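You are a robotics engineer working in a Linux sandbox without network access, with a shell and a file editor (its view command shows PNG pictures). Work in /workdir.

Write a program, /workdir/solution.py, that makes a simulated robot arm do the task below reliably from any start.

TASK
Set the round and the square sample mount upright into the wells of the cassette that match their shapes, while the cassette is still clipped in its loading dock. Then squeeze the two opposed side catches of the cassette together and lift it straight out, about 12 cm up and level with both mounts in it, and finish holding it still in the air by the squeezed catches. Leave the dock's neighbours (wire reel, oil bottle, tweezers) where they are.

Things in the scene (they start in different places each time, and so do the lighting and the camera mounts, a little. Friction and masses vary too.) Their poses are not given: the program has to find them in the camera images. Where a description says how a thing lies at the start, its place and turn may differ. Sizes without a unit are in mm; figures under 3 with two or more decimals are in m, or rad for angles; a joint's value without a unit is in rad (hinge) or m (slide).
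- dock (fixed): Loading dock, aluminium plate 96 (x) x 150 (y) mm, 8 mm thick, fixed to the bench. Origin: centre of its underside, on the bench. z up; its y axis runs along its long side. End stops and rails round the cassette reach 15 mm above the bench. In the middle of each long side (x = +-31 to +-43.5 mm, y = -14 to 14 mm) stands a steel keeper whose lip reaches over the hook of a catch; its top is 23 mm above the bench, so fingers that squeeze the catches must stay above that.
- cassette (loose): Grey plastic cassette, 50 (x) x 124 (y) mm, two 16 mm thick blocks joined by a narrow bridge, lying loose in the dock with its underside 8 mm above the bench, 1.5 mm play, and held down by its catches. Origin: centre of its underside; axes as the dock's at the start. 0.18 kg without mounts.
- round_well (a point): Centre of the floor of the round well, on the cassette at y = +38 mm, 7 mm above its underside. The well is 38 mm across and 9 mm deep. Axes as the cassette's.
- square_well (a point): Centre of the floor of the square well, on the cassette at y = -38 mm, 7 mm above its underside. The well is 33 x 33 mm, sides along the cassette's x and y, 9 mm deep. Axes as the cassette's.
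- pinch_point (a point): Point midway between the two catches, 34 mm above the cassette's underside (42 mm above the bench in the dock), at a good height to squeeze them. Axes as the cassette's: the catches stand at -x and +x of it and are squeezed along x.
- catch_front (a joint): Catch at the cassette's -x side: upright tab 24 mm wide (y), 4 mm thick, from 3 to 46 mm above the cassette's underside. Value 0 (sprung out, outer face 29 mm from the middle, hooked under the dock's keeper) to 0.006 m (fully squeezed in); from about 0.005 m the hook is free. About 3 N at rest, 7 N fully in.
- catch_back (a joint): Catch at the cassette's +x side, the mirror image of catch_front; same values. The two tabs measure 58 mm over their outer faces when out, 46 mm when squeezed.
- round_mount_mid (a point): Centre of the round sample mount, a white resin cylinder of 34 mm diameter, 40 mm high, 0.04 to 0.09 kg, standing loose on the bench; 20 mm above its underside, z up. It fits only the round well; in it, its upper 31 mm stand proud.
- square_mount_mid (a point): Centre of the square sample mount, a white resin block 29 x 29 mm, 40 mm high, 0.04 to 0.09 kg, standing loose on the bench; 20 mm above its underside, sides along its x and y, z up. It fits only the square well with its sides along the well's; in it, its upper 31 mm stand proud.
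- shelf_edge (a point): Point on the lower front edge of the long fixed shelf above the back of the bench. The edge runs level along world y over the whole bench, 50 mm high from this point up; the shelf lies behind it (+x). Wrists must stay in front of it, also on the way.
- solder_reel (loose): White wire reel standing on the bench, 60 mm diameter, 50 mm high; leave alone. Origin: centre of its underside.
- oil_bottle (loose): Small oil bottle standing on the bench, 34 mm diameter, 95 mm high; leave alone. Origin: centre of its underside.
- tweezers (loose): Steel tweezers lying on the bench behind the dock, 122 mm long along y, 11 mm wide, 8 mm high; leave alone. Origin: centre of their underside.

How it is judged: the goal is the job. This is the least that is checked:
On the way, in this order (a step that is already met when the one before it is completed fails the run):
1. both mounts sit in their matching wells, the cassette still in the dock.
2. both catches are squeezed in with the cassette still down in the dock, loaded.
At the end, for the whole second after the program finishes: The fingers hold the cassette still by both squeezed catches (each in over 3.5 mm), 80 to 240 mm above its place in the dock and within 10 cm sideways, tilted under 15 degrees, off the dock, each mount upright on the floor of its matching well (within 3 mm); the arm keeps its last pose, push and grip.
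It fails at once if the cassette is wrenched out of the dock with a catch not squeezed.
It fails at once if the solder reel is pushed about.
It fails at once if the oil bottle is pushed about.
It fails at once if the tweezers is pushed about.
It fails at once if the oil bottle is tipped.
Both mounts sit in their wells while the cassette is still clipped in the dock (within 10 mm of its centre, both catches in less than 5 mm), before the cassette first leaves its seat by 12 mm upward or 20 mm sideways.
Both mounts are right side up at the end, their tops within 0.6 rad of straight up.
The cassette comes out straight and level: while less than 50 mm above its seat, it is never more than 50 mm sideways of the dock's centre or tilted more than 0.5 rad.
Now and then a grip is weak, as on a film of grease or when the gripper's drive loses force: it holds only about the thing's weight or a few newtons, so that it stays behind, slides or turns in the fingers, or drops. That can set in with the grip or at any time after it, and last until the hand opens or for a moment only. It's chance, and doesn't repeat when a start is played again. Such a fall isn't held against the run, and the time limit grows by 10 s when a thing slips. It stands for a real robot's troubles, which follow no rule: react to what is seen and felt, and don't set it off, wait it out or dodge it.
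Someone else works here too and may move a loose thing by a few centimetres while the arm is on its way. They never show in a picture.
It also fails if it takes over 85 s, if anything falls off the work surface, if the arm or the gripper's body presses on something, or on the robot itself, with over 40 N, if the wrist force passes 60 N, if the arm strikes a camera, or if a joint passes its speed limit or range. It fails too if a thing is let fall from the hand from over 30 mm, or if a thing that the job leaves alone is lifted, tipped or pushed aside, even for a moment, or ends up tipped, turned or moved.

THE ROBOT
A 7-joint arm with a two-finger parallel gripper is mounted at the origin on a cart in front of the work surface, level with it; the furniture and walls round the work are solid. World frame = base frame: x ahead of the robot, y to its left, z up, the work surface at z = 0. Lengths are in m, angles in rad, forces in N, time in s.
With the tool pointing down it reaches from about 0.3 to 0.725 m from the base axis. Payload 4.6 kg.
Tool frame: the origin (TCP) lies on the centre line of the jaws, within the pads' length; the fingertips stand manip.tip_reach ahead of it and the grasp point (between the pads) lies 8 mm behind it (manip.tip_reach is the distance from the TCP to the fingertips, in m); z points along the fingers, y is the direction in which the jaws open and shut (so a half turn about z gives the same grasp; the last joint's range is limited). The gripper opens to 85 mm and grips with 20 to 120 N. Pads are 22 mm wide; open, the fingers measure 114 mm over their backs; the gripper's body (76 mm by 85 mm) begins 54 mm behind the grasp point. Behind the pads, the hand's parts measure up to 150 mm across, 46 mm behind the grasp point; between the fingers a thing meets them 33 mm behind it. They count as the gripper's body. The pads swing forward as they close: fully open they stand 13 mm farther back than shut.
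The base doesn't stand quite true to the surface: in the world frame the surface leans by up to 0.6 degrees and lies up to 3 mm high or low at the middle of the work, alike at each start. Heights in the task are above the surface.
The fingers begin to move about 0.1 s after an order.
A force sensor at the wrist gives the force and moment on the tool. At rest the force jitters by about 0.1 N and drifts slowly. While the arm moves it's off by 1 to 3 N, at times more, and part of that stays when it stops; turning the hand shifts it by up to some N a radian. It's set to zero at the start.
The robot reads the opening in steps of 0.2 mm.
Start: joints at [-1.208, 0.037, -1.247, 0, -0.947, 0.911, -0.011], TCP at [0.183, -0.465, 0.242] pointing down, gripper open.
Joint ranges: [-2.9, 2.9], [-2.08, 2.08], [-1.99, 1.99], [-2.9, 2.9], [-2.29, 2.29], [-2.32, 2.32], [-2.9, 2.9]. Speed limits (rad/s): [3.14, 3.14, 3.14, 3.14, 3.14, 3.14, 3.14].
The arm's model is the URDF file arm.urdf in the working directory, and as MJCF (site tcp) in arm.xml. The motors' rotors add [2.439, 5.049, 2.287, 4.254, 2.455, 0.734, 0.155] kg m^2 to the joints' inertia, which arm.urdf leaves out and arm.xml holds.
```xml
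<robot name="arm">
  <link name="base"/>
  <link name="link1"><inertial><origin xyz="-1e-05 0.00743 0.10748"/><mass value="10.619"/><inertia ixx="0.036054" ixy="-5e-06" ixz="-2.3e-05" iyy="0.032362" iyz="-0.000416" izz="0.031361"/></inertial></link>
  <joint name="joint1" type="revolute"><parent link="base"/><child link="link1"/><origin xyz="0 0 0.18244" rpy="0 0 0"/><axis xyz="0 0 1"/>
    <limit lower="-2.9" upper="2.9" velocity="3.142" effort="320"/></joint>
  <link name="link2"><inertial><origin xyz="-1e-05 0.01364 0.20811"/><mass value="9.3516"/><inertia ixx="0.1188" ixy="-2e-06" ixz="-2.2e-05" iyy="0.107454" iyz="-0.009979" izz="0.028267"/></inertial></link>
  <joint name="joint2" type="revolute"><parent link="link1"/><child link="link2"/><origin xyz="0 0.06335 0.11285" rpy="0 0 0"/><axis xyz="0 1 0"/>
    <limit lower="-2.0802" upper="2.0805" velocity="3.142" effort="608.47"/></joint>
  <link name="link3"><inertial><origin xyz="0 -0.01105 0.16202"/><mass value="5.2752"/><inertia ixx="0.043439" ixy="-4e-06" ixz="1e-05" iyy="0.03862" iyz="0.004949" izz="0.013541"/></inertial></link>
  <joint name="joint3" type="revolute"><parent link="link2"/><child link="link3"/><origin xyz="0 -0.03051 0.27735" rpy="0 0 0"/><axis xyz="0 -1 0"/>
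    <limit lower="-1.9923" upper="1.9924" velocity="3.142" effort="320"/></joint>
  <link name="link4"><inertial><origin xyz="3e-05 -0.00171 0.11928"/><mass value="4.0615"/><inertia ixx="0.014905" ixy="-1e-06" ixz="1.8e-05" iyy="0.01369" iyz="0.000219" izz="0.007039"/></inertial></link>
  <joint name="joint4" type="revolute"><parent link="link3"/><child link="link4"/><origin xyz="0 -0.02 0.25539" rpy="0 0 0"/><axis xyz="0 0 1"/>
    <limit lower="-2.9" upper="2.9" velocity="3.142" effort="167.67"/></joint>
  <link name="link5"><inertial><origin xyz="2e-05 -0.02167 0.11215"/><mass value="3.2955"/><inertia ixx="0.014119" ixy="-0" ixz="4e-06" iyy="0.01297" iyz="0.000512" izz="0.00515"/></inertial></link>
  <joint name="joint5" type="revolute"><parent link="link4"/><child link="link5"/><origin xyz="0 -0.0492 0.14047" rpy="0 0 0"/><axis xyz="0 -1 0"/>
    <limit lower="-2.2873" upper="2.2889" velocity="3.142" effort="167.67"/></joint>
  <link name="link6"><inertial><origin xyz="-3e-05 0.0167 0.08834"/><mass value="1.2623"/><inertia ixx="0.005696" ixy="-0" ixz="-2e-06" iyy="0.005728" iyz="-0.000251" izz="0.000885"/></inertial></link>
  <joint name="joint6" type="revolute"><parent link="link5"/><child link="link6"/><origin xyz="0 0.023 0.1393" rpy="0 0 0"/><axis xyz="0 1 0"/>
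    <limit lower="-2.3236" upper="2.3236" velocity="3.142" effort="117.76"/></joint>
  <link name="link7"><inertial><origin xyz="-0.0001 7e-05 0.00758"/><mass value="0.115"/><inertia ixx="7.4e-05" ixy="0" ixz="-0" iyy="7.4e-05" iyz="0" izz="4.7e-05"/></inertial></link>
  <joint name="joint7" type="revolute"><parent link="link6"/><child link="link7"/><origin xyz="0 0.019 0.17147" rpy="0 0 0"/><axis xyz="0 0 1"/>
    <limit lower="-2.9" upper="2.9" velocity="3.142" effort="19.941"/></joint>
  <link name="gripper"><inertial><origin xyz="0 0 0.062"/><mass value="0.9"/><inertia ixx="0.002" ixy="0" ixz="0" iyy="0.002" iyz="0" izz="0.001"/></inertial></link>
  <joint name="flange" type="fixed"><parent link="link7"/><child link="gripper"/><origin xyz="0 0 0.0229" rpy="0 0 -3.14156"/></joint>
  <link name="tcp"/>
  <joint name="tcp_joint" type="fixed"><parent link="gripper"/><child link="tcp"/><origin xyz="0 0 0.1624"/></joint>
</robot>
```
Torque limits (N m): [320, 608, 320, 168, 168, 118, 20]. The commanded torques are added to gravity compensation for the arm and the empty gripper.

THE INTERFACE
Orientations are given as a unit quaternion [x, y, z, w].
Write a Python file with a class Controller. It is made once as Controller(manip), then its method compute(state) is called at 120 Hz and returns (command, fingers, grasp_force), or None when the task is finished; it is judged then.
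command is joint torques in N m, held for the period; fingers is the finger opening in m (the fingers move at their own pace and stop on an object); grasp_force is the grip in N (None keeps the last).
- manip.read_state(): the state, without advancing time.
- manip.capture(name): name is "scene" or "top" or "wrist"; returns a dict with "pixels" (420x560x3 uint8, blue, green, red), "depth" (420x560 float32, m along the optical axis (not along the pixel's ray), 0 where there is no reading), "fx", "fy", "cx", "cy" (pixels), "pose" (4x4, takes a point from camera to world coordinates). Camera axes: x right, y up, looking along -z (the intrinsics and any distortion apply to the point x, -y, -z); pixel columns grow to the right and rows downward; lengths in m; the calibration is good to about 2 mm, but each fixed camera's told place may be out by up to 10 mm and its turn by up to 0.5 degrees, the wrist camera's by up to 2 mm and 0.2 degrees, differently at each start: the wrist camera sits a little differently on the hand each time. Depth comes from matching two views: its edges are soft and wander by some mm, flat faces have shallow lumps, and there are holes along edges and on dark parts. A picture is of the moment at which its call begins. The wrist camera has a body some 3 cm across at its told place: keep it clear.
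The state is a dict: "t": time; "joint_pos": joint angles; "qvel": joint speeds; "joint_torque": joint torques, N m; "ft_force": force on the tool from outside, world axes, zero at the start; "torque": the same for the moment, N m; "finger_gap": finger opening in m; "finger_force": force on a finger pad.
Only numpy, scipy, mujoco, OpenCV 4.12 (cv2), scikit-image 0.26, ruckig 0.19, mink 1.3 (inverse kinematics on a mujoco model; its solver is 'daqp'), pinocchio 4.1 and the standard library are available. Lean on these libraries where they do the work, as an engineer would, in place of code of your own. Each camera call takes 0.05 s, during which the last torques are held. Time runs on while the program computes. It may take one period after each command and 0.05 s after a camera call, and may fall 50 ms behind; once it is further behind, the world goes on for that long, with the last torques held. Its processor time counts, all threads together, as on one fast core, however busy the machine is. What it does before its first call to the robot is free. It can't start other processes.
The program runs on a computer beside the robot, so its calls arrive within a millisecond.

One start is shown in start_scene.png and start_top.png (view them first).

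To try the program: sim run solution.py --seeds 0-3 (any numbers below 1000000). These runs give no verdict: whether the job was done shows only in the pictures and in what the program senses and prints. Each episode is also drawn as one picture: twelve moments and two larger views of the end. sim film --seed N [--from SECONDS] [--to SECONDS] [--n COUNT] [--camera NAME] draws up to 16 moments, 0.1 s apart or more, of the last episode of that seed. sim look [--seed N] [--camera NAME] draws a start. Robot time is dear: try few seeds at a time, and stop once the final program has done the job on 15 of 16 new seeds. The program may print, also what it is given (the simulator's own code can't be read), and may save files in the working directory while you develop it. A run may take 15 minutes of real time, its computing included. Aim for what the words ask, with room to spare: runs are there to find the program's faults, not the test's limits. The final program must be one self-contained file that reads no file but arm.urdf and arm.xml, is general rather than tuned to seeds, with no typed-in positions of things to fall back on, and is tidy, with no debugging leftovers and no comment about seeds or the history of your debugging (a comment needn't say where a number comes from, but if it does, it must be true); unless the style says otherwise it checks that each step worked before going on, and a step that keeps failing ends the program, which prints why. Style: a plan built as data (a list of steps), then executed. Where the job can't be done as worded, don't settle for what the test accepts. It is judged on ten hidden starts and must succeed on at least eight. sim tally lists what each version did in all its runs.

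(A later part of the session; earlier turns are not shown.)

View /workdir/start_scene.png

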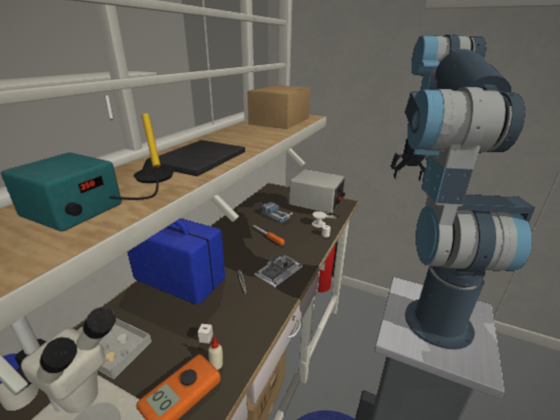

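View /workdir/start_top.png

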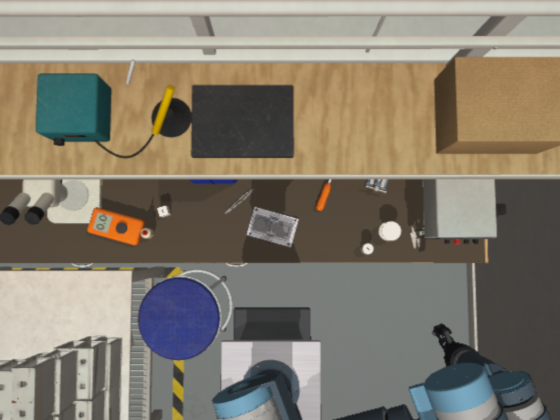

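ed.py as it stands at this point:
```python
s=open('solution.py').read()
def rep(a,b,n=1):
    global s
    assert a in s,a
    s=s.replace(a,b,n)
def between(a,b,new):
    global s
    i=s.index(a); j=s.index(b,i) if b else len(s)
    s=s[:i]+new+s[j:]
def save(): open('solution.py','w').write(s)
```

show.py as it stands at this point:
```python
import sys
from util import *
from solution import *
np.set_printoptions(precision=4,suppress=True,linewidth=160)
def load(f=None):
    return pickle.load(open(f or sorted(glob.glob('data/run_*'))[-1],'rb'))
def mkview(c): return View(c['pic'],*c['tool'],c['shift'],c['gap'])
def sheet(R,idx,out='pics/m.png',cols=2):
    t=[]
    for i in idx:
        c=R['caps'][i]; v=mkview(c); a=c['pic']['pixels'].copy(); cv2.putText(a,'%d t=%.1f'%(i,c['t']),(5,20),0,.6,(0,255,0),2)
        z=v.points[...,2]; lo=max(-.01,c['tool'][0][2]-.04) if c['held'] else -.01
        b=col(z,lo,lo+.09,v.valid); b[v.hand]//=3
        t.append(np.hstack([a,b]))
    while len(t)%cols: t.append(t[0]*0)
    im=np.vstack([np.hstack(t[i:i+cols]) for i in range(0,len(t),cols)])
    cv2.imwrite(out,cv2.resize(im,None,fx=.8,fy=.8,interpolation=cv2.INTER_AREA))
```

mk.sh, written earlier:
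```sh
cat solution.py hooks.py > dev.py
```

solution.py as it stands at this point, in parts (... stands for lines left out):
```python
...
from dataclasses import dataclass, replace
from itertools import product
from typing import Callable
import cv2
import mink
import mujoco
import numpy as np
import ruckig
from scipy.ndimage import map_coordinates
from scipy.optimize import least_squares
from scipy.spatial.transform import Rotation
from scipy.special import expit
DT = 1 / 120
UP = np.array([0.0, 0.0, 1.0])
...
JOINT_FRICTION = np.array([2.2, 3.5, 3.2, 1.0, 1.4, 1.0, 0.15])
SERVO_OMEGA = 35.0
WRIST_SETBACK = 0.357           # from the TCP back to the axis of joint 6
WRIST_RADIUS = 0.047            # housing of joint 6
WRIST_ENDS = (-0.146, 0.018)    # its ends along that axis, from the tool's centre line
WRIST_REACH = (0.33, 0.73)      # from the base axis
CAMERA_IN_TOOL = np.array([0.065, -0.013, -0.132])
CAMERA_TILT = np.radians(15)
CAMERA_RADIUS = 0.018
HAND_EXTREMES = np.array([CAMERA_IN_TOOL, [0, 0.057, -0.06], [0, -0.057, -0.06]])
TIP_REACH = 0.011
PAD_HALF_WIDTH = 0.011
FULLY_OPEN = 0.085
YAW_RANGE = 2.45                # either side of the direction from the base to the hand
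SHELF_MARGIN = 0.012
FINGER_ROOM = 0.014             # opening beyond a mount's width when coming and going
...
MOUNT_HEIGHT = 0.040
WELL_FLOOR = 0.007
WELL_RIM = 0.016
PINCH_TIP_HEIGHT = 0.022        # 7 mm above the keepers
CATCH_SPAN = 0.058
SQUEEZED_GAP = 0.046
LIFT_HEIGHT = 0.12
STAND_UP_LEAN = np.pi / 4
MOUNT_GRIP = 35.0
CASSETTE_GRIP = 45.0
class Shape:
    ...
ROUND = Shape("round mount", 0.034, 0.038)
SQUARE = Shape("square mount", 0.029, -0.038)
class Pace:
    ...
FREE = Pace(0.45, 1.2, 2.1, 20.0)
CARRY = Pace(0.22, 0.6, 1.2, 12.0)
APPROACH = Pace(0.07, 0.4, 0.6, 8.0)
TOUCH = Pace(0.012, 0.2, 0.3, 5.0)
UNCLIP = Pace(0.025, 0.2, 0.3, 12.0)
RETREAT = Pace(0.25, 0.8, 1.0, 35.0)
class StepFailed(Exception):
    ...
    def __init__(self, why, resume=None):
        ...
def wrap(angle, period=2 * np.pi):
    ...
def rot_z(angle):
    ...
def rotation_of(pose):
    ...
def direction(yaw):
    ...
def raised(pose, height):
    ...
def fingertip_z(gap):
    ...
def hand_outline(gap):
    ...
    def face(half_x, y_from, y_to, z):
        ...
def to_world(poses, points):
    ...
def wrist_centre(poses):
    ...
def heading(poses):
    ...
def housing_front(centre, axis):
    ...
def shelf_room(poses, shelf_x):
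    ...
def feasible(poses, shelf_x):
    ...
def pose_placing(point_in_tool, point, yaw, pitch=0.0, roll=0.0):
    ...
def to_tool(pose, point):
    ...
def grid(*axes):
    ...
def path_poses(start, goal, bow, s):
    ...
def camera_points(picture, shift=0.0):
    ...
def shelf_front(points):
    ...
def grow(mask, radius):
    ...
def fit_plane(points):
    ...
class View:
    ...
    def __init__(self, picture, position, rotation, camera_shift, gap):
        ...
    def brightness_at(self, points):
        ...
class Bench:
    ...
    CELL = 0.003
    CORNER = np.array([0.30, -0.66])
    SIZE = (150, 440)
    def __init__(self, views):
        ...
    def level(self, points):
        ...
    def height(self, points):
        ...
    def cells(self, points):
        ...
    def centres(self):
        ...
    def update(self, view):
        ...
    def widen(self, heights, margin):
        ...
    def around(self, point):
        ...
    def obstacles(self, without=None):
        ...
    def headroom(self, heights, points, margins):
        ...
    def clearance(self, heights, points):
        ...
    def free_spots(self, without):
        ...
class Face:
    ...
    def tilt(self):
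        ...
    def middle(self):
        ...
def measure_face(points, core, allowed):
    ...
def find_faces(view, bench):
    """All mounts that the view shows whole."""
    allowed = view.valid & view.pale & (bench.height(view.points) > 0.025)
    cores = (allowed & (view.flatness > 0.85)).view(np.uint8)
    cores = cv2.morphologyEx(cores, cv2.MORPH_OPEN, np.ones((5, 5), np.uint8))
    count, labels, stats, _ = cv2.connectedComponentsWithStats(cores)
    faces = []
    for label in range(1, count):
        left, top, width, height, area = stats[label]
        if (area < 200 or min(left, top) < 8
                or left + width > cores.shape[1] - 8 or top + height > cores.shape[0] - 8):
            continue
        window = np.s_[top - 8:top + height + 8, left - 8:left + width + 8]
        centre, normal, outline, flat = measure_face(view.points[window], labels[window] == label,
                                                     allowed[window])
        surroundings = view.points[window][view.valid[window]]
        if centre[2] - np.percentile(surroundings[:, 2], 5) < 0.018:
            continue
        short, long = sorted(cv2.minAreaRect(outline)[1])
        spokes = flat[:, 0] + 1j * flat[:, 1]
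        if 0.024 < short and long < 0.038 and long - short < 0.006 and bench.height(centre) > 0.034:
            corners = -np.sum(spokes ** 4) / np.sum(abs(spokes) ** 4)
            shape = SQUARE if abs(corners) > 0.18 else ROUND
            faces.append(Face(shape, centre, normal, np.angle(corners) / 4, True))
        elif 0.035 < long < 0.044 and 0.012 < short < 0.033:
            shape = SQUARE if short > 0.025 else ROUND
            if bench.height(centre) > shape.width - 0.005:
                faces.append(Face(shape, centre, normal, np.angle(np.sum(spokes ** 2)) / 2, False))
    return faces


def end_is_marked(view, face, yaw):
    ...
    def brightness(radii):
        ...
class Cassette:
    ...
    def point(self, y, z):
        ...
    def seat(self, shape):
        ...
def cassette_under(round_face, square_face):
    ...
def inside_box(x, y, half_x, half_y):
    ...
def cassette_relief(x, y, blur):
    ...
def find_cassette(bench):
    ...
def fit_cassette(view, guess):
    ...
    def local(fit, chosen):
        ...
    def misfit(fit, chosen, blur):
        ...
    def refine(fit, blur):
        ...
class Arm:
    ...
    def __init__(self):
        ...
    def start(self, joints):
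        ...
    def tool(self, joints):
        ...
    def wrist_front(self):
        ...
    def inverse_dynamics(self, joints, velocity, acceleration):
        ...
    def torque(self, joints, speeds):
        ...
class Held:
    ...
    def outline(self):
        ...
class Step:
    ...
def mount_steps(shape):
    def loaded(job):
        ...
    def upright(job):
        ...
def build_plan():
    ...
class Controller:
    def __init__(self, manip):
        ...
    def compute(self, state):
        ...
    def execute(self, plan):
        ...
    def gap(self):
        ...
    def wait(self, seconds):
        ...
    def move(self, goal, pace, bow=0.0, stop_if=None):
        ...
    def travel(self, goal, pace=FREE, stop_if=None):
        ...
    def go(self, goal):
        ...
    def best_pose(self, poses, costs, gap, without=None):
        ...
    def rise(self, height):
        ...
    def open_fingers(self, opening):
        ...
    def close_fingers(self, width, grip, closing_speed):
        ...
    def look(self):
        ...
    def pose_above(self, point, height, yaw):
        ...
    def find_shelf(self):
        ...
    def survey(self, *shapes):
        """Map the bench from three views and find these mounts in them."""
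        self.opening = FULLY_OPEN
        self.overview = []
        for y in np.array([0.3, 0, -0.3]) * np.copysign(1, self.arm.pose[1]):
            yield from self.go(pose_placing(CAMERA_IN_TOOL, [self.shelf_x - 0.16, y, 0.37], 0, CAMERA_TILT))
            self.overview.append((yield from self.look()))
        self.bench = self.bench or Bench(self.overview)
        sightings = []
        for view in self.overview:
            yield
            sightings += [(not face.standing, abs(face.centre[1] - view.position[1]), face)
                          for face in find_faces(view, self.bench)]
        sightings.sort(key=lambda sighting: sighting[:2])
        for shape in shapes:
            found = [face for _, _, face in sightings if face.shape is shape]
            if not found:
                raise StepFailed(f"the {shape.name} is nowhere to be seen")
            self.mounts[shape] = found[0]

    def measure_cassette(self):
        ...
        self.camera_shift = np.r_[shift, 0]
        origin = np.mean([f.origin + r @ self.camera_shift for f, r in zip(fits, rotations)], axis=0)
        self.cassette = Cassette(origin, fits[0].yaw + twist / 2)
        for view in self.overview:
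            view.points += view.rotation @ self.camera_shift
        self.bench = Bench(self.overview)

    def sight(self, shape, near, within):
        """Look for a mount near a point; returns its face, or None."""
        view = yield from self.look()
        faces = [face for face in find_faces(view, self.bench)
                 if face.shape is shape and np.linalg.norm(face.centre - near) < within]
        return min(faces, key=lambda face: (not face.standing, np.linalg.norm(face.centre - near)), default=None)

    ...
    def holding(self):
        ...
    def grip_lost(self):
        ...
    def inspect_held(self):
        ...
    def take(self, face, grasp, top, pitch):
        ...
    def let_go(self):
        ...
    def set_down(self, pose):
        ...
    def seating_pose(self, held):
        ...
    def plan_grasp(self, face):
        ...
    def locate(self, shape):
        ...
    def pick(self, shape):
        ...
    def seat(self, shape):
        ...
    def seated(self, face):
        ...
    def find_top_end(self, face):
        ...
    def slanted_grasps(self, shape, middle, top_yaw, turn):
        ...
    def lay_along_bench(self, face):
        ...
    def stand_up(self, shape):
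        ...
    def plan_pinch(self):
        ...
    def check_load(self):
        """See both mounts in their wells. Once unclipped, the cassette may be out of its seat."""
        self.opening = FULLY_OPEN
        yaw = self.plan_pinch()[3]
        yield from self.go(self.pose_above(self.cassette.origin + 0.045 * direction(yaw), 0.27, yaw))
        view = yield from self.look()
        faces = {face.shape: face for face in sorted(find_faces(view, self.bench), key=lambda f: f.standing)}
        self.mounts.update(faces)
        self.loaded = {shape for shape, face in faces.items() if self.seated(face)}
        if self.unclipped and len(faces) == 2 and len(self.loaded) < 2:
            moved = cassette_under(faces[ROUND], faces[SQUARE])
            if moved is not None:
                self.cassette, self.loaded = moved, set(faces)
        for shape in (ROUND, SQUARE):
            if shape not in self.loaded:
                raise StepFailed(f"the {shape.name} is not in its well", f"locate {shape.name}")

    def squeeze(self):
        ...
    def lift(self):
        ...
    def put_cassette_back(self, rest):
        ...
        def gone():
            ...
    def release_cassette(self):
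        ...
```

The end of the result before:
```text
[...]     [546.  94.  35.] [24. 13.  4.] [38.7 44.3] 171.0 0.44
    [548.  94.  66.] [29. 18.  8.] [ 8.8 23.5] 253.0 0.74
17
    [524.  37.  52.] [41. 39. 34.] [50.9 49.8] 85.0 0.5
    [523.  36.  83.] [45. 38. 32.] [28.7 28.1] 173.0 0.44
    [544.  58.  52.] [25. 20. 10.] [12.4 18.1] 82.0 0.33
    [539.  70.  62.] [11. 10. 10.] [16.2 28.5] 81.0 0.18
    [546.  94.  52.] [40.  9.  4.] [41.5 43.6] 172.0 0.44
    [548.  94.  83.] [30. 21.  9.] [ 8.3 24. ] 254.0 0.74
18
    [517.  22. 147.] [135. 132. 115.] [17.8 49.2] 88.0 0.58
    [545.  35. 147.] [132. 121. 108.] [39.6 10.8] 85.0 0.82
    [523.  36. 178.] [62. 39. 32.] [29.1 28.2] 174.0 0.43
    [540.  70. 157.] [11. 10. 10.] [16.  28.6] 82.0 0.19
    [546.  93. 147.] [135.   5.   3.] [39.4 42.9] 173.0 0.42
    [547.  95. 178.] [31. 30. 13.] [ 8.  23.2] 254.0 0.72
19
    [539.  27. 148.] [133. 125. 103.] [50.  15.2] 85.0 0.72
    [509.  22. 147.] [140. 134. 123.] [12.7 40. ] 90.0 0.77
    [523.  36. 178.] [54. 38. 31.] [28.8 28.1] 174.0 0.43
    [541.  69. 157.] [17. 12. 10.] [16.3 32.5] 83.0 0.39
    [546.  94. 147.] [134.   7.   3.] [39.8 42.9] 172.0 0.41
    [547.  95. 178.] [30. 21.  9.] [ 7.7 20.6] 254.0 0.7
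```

```bash
cd /workdir; python - <<'E'
from ed import *
rep("np.percentile(surroundings[:, 2], 5) < 0.018","np.percentile(surroundings[:, 2], 0.5) < 0.018")
rep("if 0.024 < short and long < 0.038 and long - short < 0.006","if 0.022 < short and long < 0.038 and long - short < 0.006")
rep("elif 0.035 < long < 0.044 and 0.012 < short < 0.033:","elif 0.033 < long < 0.044 and 0.012 < short < 0.033:")
rep("short > 0.025 else","short > 0.023 else")
rep('''    def sight(self''','''    def mounts_in(self, view):
        """The mounts in a view, standing ones first. The catches' housing resembles a lying one."""
        faces = find_faces(view, self.bench)
        if self.cassette:
            housing = self.cassette.point(0, 0.025)
            faces = [face for face in faces if np.linalg.norm(face.centre - housing) > 0.018]
        return sorted(faces, key=lambda face: not face.standing)

    def sight(self''')
rep("for face in find_faces(view, self.bench)]\n        sightings.sort","for face in self.mounts_in(view)]\n        sightings.sort")
rep("faces = [face for face in find_faces(view, self.bench)\n","faces = [face for face in self.mounts_in(view)\n")
rep("sorted(find_faces(view, self.bench), key=lambda f: f.standing)}","reversed(self.mounts_in(view))}")
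save()
E
cat > inj.py <<'E'
_D=Controller
class Controller(_D):
    MODE=MODE
    def __init__(s,m): super().__init__(m); s.done=set(); s.ov=None
    def compute(s,st):
        r=super().compute(st)
        if r is not None and s.ov and st['t']<s.ov[0]: r=(r[0],s.ov[1],r[2])
        return r
    def travel(s,goal,pace=FREE,stop_if=None):
        if s.held and pace is CARRY and s.held.shape.name.startswith(MODE.get('topple','-')) and 't' not in s.done:
            s.done.add('t'); h=s.held; c=to_world(s.arm.pose,h.top)
            yield from s.rise(0.02)
            p=pose_placing(h.top,c+[0,0,0.0],MODE['yaw'],0.85)
            yield from s.move(raised(p,0.02),CARRY); yield from s.move(raised(p,-0.025),APPROACH)
            yield from s.open_fingers(0.06); yield from s.wait(.4); yield from s.rise(0.08)
            print('INJECT topple',s.state['t']); return False
        if s.held and pace is CARRY and s.held.shape.name.startswith(MODE.get('drop','-')) and 'd' not in s.done:
            s.done.add('d'); t0=s.state['t']+MODE['after']; g=super().travel(goal,pace,stop_if)
            while True:
                if s.ov is None and s.state['t']>t0: s.ov=(s.state['t']+.25,s.gap+.006); print('INJECT drop',s.state['t'],s.arm.pose)
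                try: next(g)
                except StopIteration as e: return e.value
                yield
        return (yield from super().travel(goal,pace,stop_if))
    def move(s,goal,pace,bow=0.,stop_if=None):
        g=super().move(goal,pace,bow,stop_if)
        while True:
            if 'cas' in MODE and s.unclipped and s.held and 'c' not in s.done and s.arm.pose[2]-s.held.home[2]>MODE['cas']:
                s.done.add('c'); s.ov=(s.state['t']+MODE['dur'],MODE['gap']); print('INJECT cassette',s.state['t'])
            try: next(g)
            except StopIteration as e: return e.value
            yield
E
cat > mki.sh <<'E'
(cat solution.py hooks.py; echo "MODE=$2"; cat inj.py) > $1
E
sh mk.sh; sh mki.sh inj1.py "dict(topple='round',yaw=1.3,cas=0.03,dur=0.25,gap=0.0575)"; sh mki.sh inj2.py "dict(topple='square',yaw=-0.3,cas=0.08,dur=0.3,gap=0.056)"
sim run dev.py --seeds 12; sim run inj1.py --seeds 7; sim run inj2.py --seeds 3
```

```text
seed 12: ran (40.21 s)
  peaks (forces smoothed over 0.04 s; joint_speed as a share of its limit): {'wrist_N': 14.45, 'joint_speed': 0.67}
  printed:
      10.7 round mount  [ 0.7  0.  -1.3] 0.011 
      10.7 grasp [ 0.4899 -0.2348  0.0351  0.      0.      0.    ] [0.018]
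      11.5 round mount  [-0.   0.3  0.2] 0.01 
      13.8 round mount held [ 0.1 -0.3 -0.2] 0.006 
      17.4 round mount held [ 0.1 -0.3  0.1] 0.009 
      20.2 round mount  [ 0.1 -0.2  0.2] 0.015 
      21.4 square mount  [ 1.3  0.9 -1.6] 0.011 
      21.4 grasp [0.5595 0.3309 0.0349 0.1265 0.2094 0.    ] [0.003]
      22.1 square mount  [-0.  -0.4  0.2] 0.003 
      24.4 square mount held [ 0.3 -0.6 -0.2] 0.007 
      27.6 square mount held [-0.2 -0.8  0.2] 0.007 
      30.7 square mount  [-0.1  0.3  0.2] 0.003 
      35.7 square mount held [-0.5  0.   0.3] 0.009 
      36.4 square mount held [-0.7  0.3 -0.1] 0.008 
      37.4 square mount held [-0.8  0.2 -0.1] 0.007 
      38.5 square mount held [-0.6  0.1 -0.1] 0.009 
      38.9 square mount held [-0.7  0.4  0. ] 0.009 
    38.9 s: done, holding the loaded cassette.
    shelf 0.6221 min room mm 13.7 shift [-0.0428 -0.2092  0.    ] Cassette(origin=array([0.4867, 0.1023, 0.0105]), yaw=np.float64(-0.33442345649229654), dip=0.0)
    data/run_1799223203_315.pkl
seed 12 drawn, picture: /workdir/pics/film_12_12.png
1 run
seed 7: ran (80.43 s, 0.07 s of it while the program computed)
  peaks (forces smoothed over 0.04 s; joint_speed as a share of its limit): {'wrist_N': 42.39, 'joint_speed': 1.08}
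  printed:
      10.7 round mount  [ 0.9 -0.  -1.9] 0.009 
      10.7 grasp [0.553  0.2004 0.0349 0.     0.1571 0.    ] [0.018]
      11.5 round mount  [ 0.7 -0.2  0.1] 0.008 
      13.7 round mount held [ 0.2  0.  -0.5] 0.006 
    INJECT topple 18.3833
      18.5 round mount held None None None
    19.4 s: 'seat round mount' failed: the round mount fell
    20.9 s: 'locate round mount' failed: the arm met something on its way
      21.9 round mount  [ -3.4 -11.2  -8.9] 0.018 LYING 1.32
    34.3 s: 'stand up round mount' failed: the arm met something on its way
      35.8 grasp [0.5536 0.1819 0.0287 1.3204 0.2356 0.    ] [0.018]
      36.8 round mount  [-0.3  0.8  1.3] 0.008 
      43.7 round mount  [-0.1 -0.3 -2. ] 0.005 
      43.7 grasp [0.4904 0.1812 0.034  0.     0.     0.    ] [0.018]
      44.5 round mount  [0.2 0.7 0.1] 0.012 
      46.7 round mount held [ 0.7  0.2 -0.5] 0.008 
      49.0 round mount held [0.1 0.1 0.2] 0.008 
      51.9 round mount  [0.2 0.4 0.2] 0.003 
      53.1 square mount  [ 2.3  0.8 -2. ] 0.007 
      53.1 grasp [ 0.5528 -0.2334  0.036   0.2838  0.      0.    ] [0.018]
      54.0 square mount  [0.4 0.2 0.2] 0.008 
      56.2 square mount held [ 0.7 -0.2 -0.4] 0.008 
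      58.7 square mount held [-0.1 -0.4  0.1] 0.009 
      61.5 square mount  [-0.1  0.4  0.2] 0.008 
      66.5 round mount held [-0.9  0.7  0. ] 0.011 
      67.2 round mount held [-1.2  0.3 -0.2] 0.008 
      68.2 round mount held [-1.2  0.2 -0.2] 0.009 
    INJECT cassette 68.4083
      68.8 round mount held [-1.2  0.5  3.3] 0.008 
    71.5 s: 'lift cassette' failed: the cassette did not come up firmly
      75.9 round mount held [-1.2  0.6 -0. ] 0.009 
      76.6 round mount held [-1.1  0.3 -0.2] 0.007 
      77.5 round mount held [-1.   0.  -0.1] 0.006 
      78.6 round mount held [-0.9  0.4 -0.1] 0.005 
      79.1 round mount held [-1.3  0.2  0. ] 0.009 
    79.1 s: done, holding the loaded cassette.
    shelf 0.6214 min room mm -1.7 shift [ 0.7498 -0.1567  0.    ] Cassette(origin=array([ 0.4942, -0.0069,  0.011 ]), yaw=np.float64(-0.2423921622749028), dip=0.0)
    data/run_1799223282_376.pkl
seed 7 drawn, picture: /workdir/pics/film_13_7.png
1 run
seed 3: ran (76.96 s, 0.08 s of it while the program computed)
  peaks (forces smoothed over 0.04 s; joint_speed as a share of its limit): {'wrist_N': 35.95, 'joint_speed': 0.8}; upsets: ['round_mount was moved 25 mm at 2.0 s']
  printed:
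      10.7 round mount  [ 1.4  0.4 -1.7] 0.005 
      10.7 grasp [ 0.5498 -0.2473  0.0354  0.      0.      0.    ] [0.018]
      11.5 round mount  [0.7 0.2 0.4] 0.005 
      13.7 round mount held [ -0.5  -0.4 -12. ] 0.007 
    16.1 s: 'pick round mount' failed: the round mount did not come up firmly
      16.8 round mount  [-0.8 -0.7 -1.6] 0.006 
      16.8 grasp [ 0.5493 -0.2478  0.0355  0.      0.      0.    ] [0.018]
      17.6 round mount  [1.  0.7 0.3] 0.006 
      19.8 round mount held [-0.1 -0.4 -0.4] 0.005 
      22.9 round mount held [ 0.3 -0.4  0.1] 0.008 
      25.7 round mount  [0.1 0.1 0.1] 0.006 
      26.8 square mount  [ 0.6 -1.  -1.8] 0.004 
      26.8 grasp [0.5511 0.17   0.0352 0.345  0.1047 0.    ] [0.018]
      27.6 square mount  [1.  0.8 0.3] 0.006 
      29.8 square mount held [ 0.1 -0.8 -0.3] 0.005 
    INJECT topple 33.9833
      34.1 square mount held None None None
    35.0 s: 'seat square mount' failed: the square mount fell
      36.3 square mount  [ -5.7   1.4 -12.9] 0.003 LYING -0.28
      48.5 square mount  [-1.5  0.3 -1.9] 0.008 
      48.5 grasp [ 0.5519  0.1818  0.0351 -0.0504  0.1047  0.    ] [0.018]
      49.3 square mount  [1.4 0.1 0.3] 0.007 
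      51.5 square mount held [-0.2 -0.8 -0.4] 0.005 
      54.7 square mount held [ 0.3 -0.5  0.1] 0.008 
      57.5 square mount  [-0.5  0.1  0.2] 0.005 
      62.5 square mount held [-0.6  0.1  0.3] 0.011 
      63.2 square mount held [-0.8 -0.1 -0.2] 0.01 
      64.2 square mount held [-0.9  0.1 -0.2] 0.006 
    INJECT cassette 64.7
      65.1 square mount held [-0.7 -0.1  3.2] 0.006 
    68.1 s: 'lift cassette' failed: the cassette did not come up firmly
      72.4 square mount held [-1.2 -0.2  0.2] 0.009 
      73.1 square mount held [-1.3  0.2 -0.2] 0.01 
      74.0 square mount held [-1.  -0.2 -0.2] 0.008 
      75.1 square mount held [-1.2 -0.  -0.1] 0.008 
      75.6 square mount held [-1.  -0.2 -0. ] 0.008 
    75.6 s: done, holding the loaded cassette.
    shelf 0.6218 min room mm 12.2 shift [ 0.3196 -0.3078  0.    ] Cassette(origin=array([ 0.467 , -0.0418,  0.0109]), yaw=np.float64(0.07533185382222762), dip=0.0)
    data/run_1799223358_797.pkl
seed 3 drawn, picture: /workdir/pics/film_14_3.png
1 run
```

```bash
cd /workdir; cat >> show.py <<'E'
def events(R,shelf):
    L=R['log']; F=np.linalg.norm(L[:,10:13],axis=1); v=abs(np.diff(L[:,17:24],axis=0))/np.diff(L[:,0])[:,None]; err=np.linalg.norm(L[1:,7:10]-L[:-1,1:4],axis=1)
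    last=-9
    for i in range(len(L)-1):
        if (F[i]>17 or v[i].max()>2.6 or shelf-L[i,16]<0.007 or err[i]>.002) and L[i,0]-last>0.15:
            last=L[i,0]; print(L[i,0].round(2),L[i,1:7].round(3),'F',L[i,10:13].round(0),'v',v[i].argmax()+1,v[i].max().round(2),'room',((shelf-L[i,16])*1000).round(1),'err',(err[i]*1000).round(1),L[i,17:24].round(2))
E
python - <<'E'
from show import *
A=load('data/run_1799223282_376.pkl'); events(A,.6214); print(); B=load('data/run_1799223358_797.pkl'); events(B,.6218)
for r in A['log'][(A['log'][:,0]>19)&(A['log'][:,0]<43)][::60]: print(r[0].round(1),r[1:7].round(3),r[13].round(3),r[17:24].round(2))
R=dict(caps=[c for c in A['caps'] if 21<c['t']<37]+[c for c in B['caps'] if 36<c['t']<49]); sheet(R,range(len(R['caps'])))
E
sim film --seed 7 --from 19 --to 43 --n 16
```

View /workdir/pics/m.png

```text
16.9 [0.555 0.205 0.037 1.3   0.85  0.   ] F [-4. -7. 25.] v 2 0.14 room 88.6 err 0.3 [-0.31  0.32 -1.73  0.9  -0.95  0.35 -1.96]
17.05 [0.555 0.205 0.036 1.3   0.85  0.   ] F [-4. -9. 30.] v 1 0.01 room 88.6 err 1.2 [-0.31  0.32 -1.73  0.9  -0.95  0.34 -1.96]
19.92 [0.545 0.201 0.177 1.006 0.658 0.   ] F [-2.  0. -0.] v 7 2.64 room 144.6 err 0.1 [-0.14 -0.18 -1.79  0.63 -0.95  0.35 -1.26]
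20.07 [0.538 0.198 0.171 0.804 0.525 0.   ] F [-2.  1. -1.] v 5 2.84 room 154.0 err 2.6 [ 0.01 -0.11 -1.61  0.4  -1.28  0.   -0.85]
20.23 [0.531 0.196 0.166 0.619 0.404 0.   ] F [-6. 19.  4.] v 7 1.87 room 127.0 err 7.3 [ 0.2  -0.09 -1.54  0.17 -1.26  0.08 -0.43]
33.41 [ 0.454  0.18   0.118  1.355 -0.508  0.   ] F [-1. -0. -1.] v 7 1.1 room 6.3 err 0.1 [ 0.68  0.48 -1.11 -0.34 -0.95  0.99 -0.75]
33.56 [ 0.442  0.178  0.123  1.131 -0.424  0.   ] F [-1. -0. -0.] v 7 0.83 room -0.9 err 0.2 [ 0.59  0.42 -1.13 -0.24 -0.95  1.   -0.6 ]
33.72 [ 0.439  0.177  0.125  1.012 -0.38   0.   ] F [-2. -0. -0.] v 7 0.26 room -1.7 err 0.1 [ 0.54  0.39 -1.15 -0.18 -0.95  0.99 -0.51]
33.88 [ 0.439  0.177  0.126  1.001 -0.375  0.   ] F [-2.  0. -1.] v 6 0.04 room -1.6 err 0.2 [ 0.54  0.38 -1.15 -0.18 -0.95  0.99 -0.5 ]
34.03 [ 0.439  0.177  0.139  1.001 -0.375  0.   ] F [-2. -1. -1.] v 6 0.23 room -1.2 err 0.1 [ 0.54  0.38 -1.14 -0.18 -0.95  1.01 -0.5 ]
34.18 [ 0.439  0.177  0.154  1.001 -0.375  0.   ] F [-2. -0.  1.] v 6 0.1 room -0.7 err 0.1 [ 0.54  0.37 -1.12 -0.18 -0.95  1.04 -0.51]
34.34 [ 0.439  0.177  0.155  1.001 -0.375  0.   ] F [-1. -0. -1.] v 2 0.03 room -0.6 err 0.1 [ 0.54  0.37 -1.11 -0.18 -0.95  1.05 -0.51]
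34.5 [ 0.442  0.172  0.154  1.012 -0.344  0.   ] F [-1.  0. -0.] v 3 0.46 room 4.7 err 0.2 [ 0.52  0.33 -1.15 -0.17 -0.95  1.02 -0.53]
60.47 [ 0.485 -0.044  0.05  -0.242  0.     0.   ] F [-4. -0. 20.] v 2 0.01 room 88.2 err 0.1 [-0.1   0.09 -1.59 -0.   -0.95  0.51  0.14]

32.47 [ 0.557  0.169  0.035 -0.3    0.85   0.   ] F [-12.   4.  38.] v 7 0.25 room 185.9 err 0.6 [ 0.98  0.26 -1.93 -1.05 -1.42 -0.44  1.91]
32.62 [ 0.557  0.169  0.034 -0.3    0.85   0.   ] F [-4. -2. 39.] v 4 0.03 room 185.8 err 1.6 [ 0.98  0.26 -1.93 -1.06 -1.42 -0.44  1.92]
19.0 [0.555 0.205 0.136 1.3   0.85  0.   ] 0.074 [-0.3   0.13 -1.7   0.86 -0.95  0.48 -1.79]
19.5 [0.555 0.205 0.186 1.299 0.849 0.   ] 0.074 [-0.3   0.06 -1.66  0.85 -0.95  0.55 -1.71]
20.0 [0.54  0.199 0.173 0.883 0.577 0.   ] 0.085 [-0.05 -0.17 -1.71  0.49 -1.09  0.17 -1.01]
20.5 [0.528 0.194 0.164 0.534 0.349 0.   ] 0.085 [ 0.26 -0.1  -1.56  0.09 -1.09  0.25 -0.28]
21.0 [0.528 0.194 0.193 0.532 0.348 0.   ] 0.085 [ 0.27 -0.15 -1.56  0.09 -0.99  0.4  -0.27]
21.5 [0.512 0.189 0.156 0.095 0.062 0.   ] 0.085 [ 0.36  0.13 -1.32 -0.02 -0.96  0.66  0.25]
22.1 [0.509 0.186 0.147 0.011 0.004 0.   ] 0.085 [ 0.34  0.2  -1.27 -0.   -0.95  0.72  0.33]
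22.6 [0.515 0.129 0.138 0.513 0.194 0.   ] 0.085 [ 0.18 -0.06 -1.57  0.06 -0.95  0.5  -0.32]
23.1 [0.523 0.053 0.125 1.176 0.445 0.   ] 0.085 [-0.3  -0.02 -1.63  0.44 -0.95  0.54 -1.49]
23.6 [0.525 0.037 0.122 1.32  0.5   0.   ] 0.085 [-0.38  0.1  -1.54  0.5  -0.95  0.62 -1.72]
24.1 [0.544 0.152 0.081 1.32  0.729 0.   ] 0.048 [-0.33  0.18 -1.67  0.73 -0.95  0.47 -1.82]
24.6 [0.548 0.18  0.069 1.32  0.785 0.   ] 0.048 [-0.32  0.23 -1.69  0.8  -0.95  0.42 -1.87]
25.1 [0.548 0.18  0.041 1.32  0.785 0.   ] 0.048 [-0.32  0.29 -1.7   0.81 -0.95  0.38 -1.91]
25.6 [0.548 0.18  0.024 1.32  0.785 0.   ] 0.048 [-0.32  0.32 -1.7   0.82 -0.95  0.36 -1.94]
26.1 [0.548 0.18  0.025 1.32  0.785 0.   ] 0.033 [-0.32  0.32 -1.7   0.82 -0.95  0.36 -1.94]
26.6 [0.548 0.18  0.058 1.32  0.785 0.   ] 0.033 [-0.32  0.25 -1.7   0.81 -0.95  0.4  -1.89]
27.1 [0.542 0.18  0.063 1.354 0.717 0.   ] 0.033 [-0.27  0.22 -1.67  0.74 -0.95  0.42 -1.83]
27.6 [0.518 0.182 0.063 1.522 0.376 0.   ] 0.033 [ 0.    0.2  -1.52  0.39 -0.95  0.47 -1.58]
28.1 [0.51  0.183 0.063 1.698 0.019 0.   ] 0.033 [ 0.31  0.26 -1.38  0.02 -0.95  0.55 -1.38]
28.6 [ 0.517  0.184  0.063  1.874 -0.337  0.   ] 0.033 [ 0.6   0.37 -1.3  -0.32 -0.95  0.62 -1.25]
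29.1 [ 0.541  0.186  0.063  2.047 -0.688  0.   ] 0.033 [ 0.83  0.52 -1.29 -0.63 -0.95  0.65 -1.15]
29.6 [ 0.551  0.186  0.061  2.094 -0.785  0.   ] 0.033 [ 0.88  0.57 -1.3  -0.73 -0.95  0.65 -1.12]
30.1 [ 0.551  0.186  0.05   2.094 -0.785  0.   ] 0.033 [ 0.88  0.59 -1.3  -0.73 -0.95  0.64 -1.1 ]
30.6 [ 0.551  0.186  0.044  2.094 -0.785  0.   ] 0.033 [ 0.88  0.6  -1.3  -0.73 -0.95  0.63 -1.1 ]
31.1 [ 0.551  0.186  0.038  2.094 -0.785  0.   ] 0.033 [ 0.88  0.61 -1.3  -0.73 -0.95  0.62 -1.09]
31.6 [ 0.551  0.186  0.032  2.094 -0.785  0.   ] 0.033 [ 0.88  0.62 -1.3  -0.73 -0.95  0.61 -1.08]
32.1 [ 0.551  0.186  0.033  2.094 -0.785  0.   ] 0.048 [ 0.88  0.62 -1.3  -0.73 -0.95  0.61 -1.08]
32.6 [ 0.551  0.186  0.1    2.094 -0.785  0.   ] 0.048 [ 0.88  0.51 -1.29 -0.73 -0.95  0.7  -1.16]
33.1 [ 0.507  0.184  0.107  1.841 -0.69   0.   ] 0.085 [ 0.83  0.52 -1.19 -0.6  -0.95  0.85 -1.05]
33.6 [ 0.44   0.178  0.124  1.079 -0.405  0.   ] 0.085 [ 0.57  0.41 -1.14 -0.21 -0.95  1.   -0.56]
34.1 [ 0.439  0.177  0.148  1.001 -0.375  0.   ] 0.085 [ 0.54  0.37 -1.13 -0.18 -0.95  1.03 -0.51]
34.6 [ 0.448  0.162  0.153  1.034 -0.285  0.   ] 0.085 [ 0.49  0.27 -1.21 -0.16 -0.95  0.96 -0.58]
35.1 [0.5   0.076 0.137 1.219 0.222 0.   ] 0.085 [-0.05 -0.04 -1.56  0.2  -0.95  0.61 -1.26]
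35.6 [0.528 0.029 0.128 1.32  0.5   0.   ] 0.085 [-0.39  0.11 -1.52  0.49 -0.95  0.64 -1.72]
36.2 [0.538 0.088 0.107 1.32  0.399 0.   ] 0.049 [-0.2   0.12 -1.51  0.4  -0.95  0.55 -1.55]
36.7 [0.554 0.182 0.074 1.32  0.236 0.   ] 0.048 [ 0.13  0.26 -1.37  0.22 -0.95  0.47 -1.21]
37.2 [0.553 0.182 0.055 1.32  0.236 0.   ] 0.048 [ 0.13  0.29 -1.39  0.22 -0.95  0.44 -1.22]
37.7 [0.553 0.183 0.03  1.32  0.236 0.   ] 0.048 [ 0.13  0.32 -1.4   0.22 -0.95  0.39 -1.23]
38.2 [0.553 0.183 0.03  1.32  0.236 0.   ] 0.033 [ 0.13  0.32 -1.4   0.22 -0.95  0.39 -1.23]
38.7 [0.553 0.183 0.05  1.32  0.236 0.   ] 0.033 [ 0.13  0.29 -1.39  0.22 -0.95  0.43 -1.22]
39.2 [0.529 0.182 0.054 1.417 0.236 0.   ] 0.033 [ 0.13  0.23 -1.45  0.23 -0.95  0.45 -1.31]
39.7 [0.49  0.182 0.054 1.571 0.236 0.   ] 0.033 [ 0.13  0.14 -1.55  0.24 -0.95  0.47 -1.47]
40.2 [0.49  0.182 0.042 1.571 0.236 0.   ] 0.033 [ 0.13  0.16 -1.56  0.24 -0.95  0.45 -1.48]
40.7 [0.49  0.182 0.036 1.571 0.236 0.   ] 0.033 [ 0.13  0.17 -1.56  0.24 -0.95  0.44 -1.48]
41.2 [0.49  0.182 0.03  1.571 0.236 0.   ] 0.033 [ 0.13  0.17 -1.57  0.24 -0.95  0.43 -1.48]
41.7 [0.49  0.182 0.046 1.571 0.236 0.   ] 0.048 [ 0.13  0.15 -1.56  0.24 -0.95  0.45 -1.47]
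42.2 [0.49  0.182 0.1   1.57  0.236 0.   ] 0.048 [ 0.13  0.09 -1.51  0.23 -0.95  0.57 -1.45]
42.7 [0.475 0.177 0.116 1.022 0.153 0.   ] 0.085 [ 0.24 -0.05 -1.6   0.11 -0.95  0.53 -0.8 ]
picture: /workdir/pics/part_0_7.png
```

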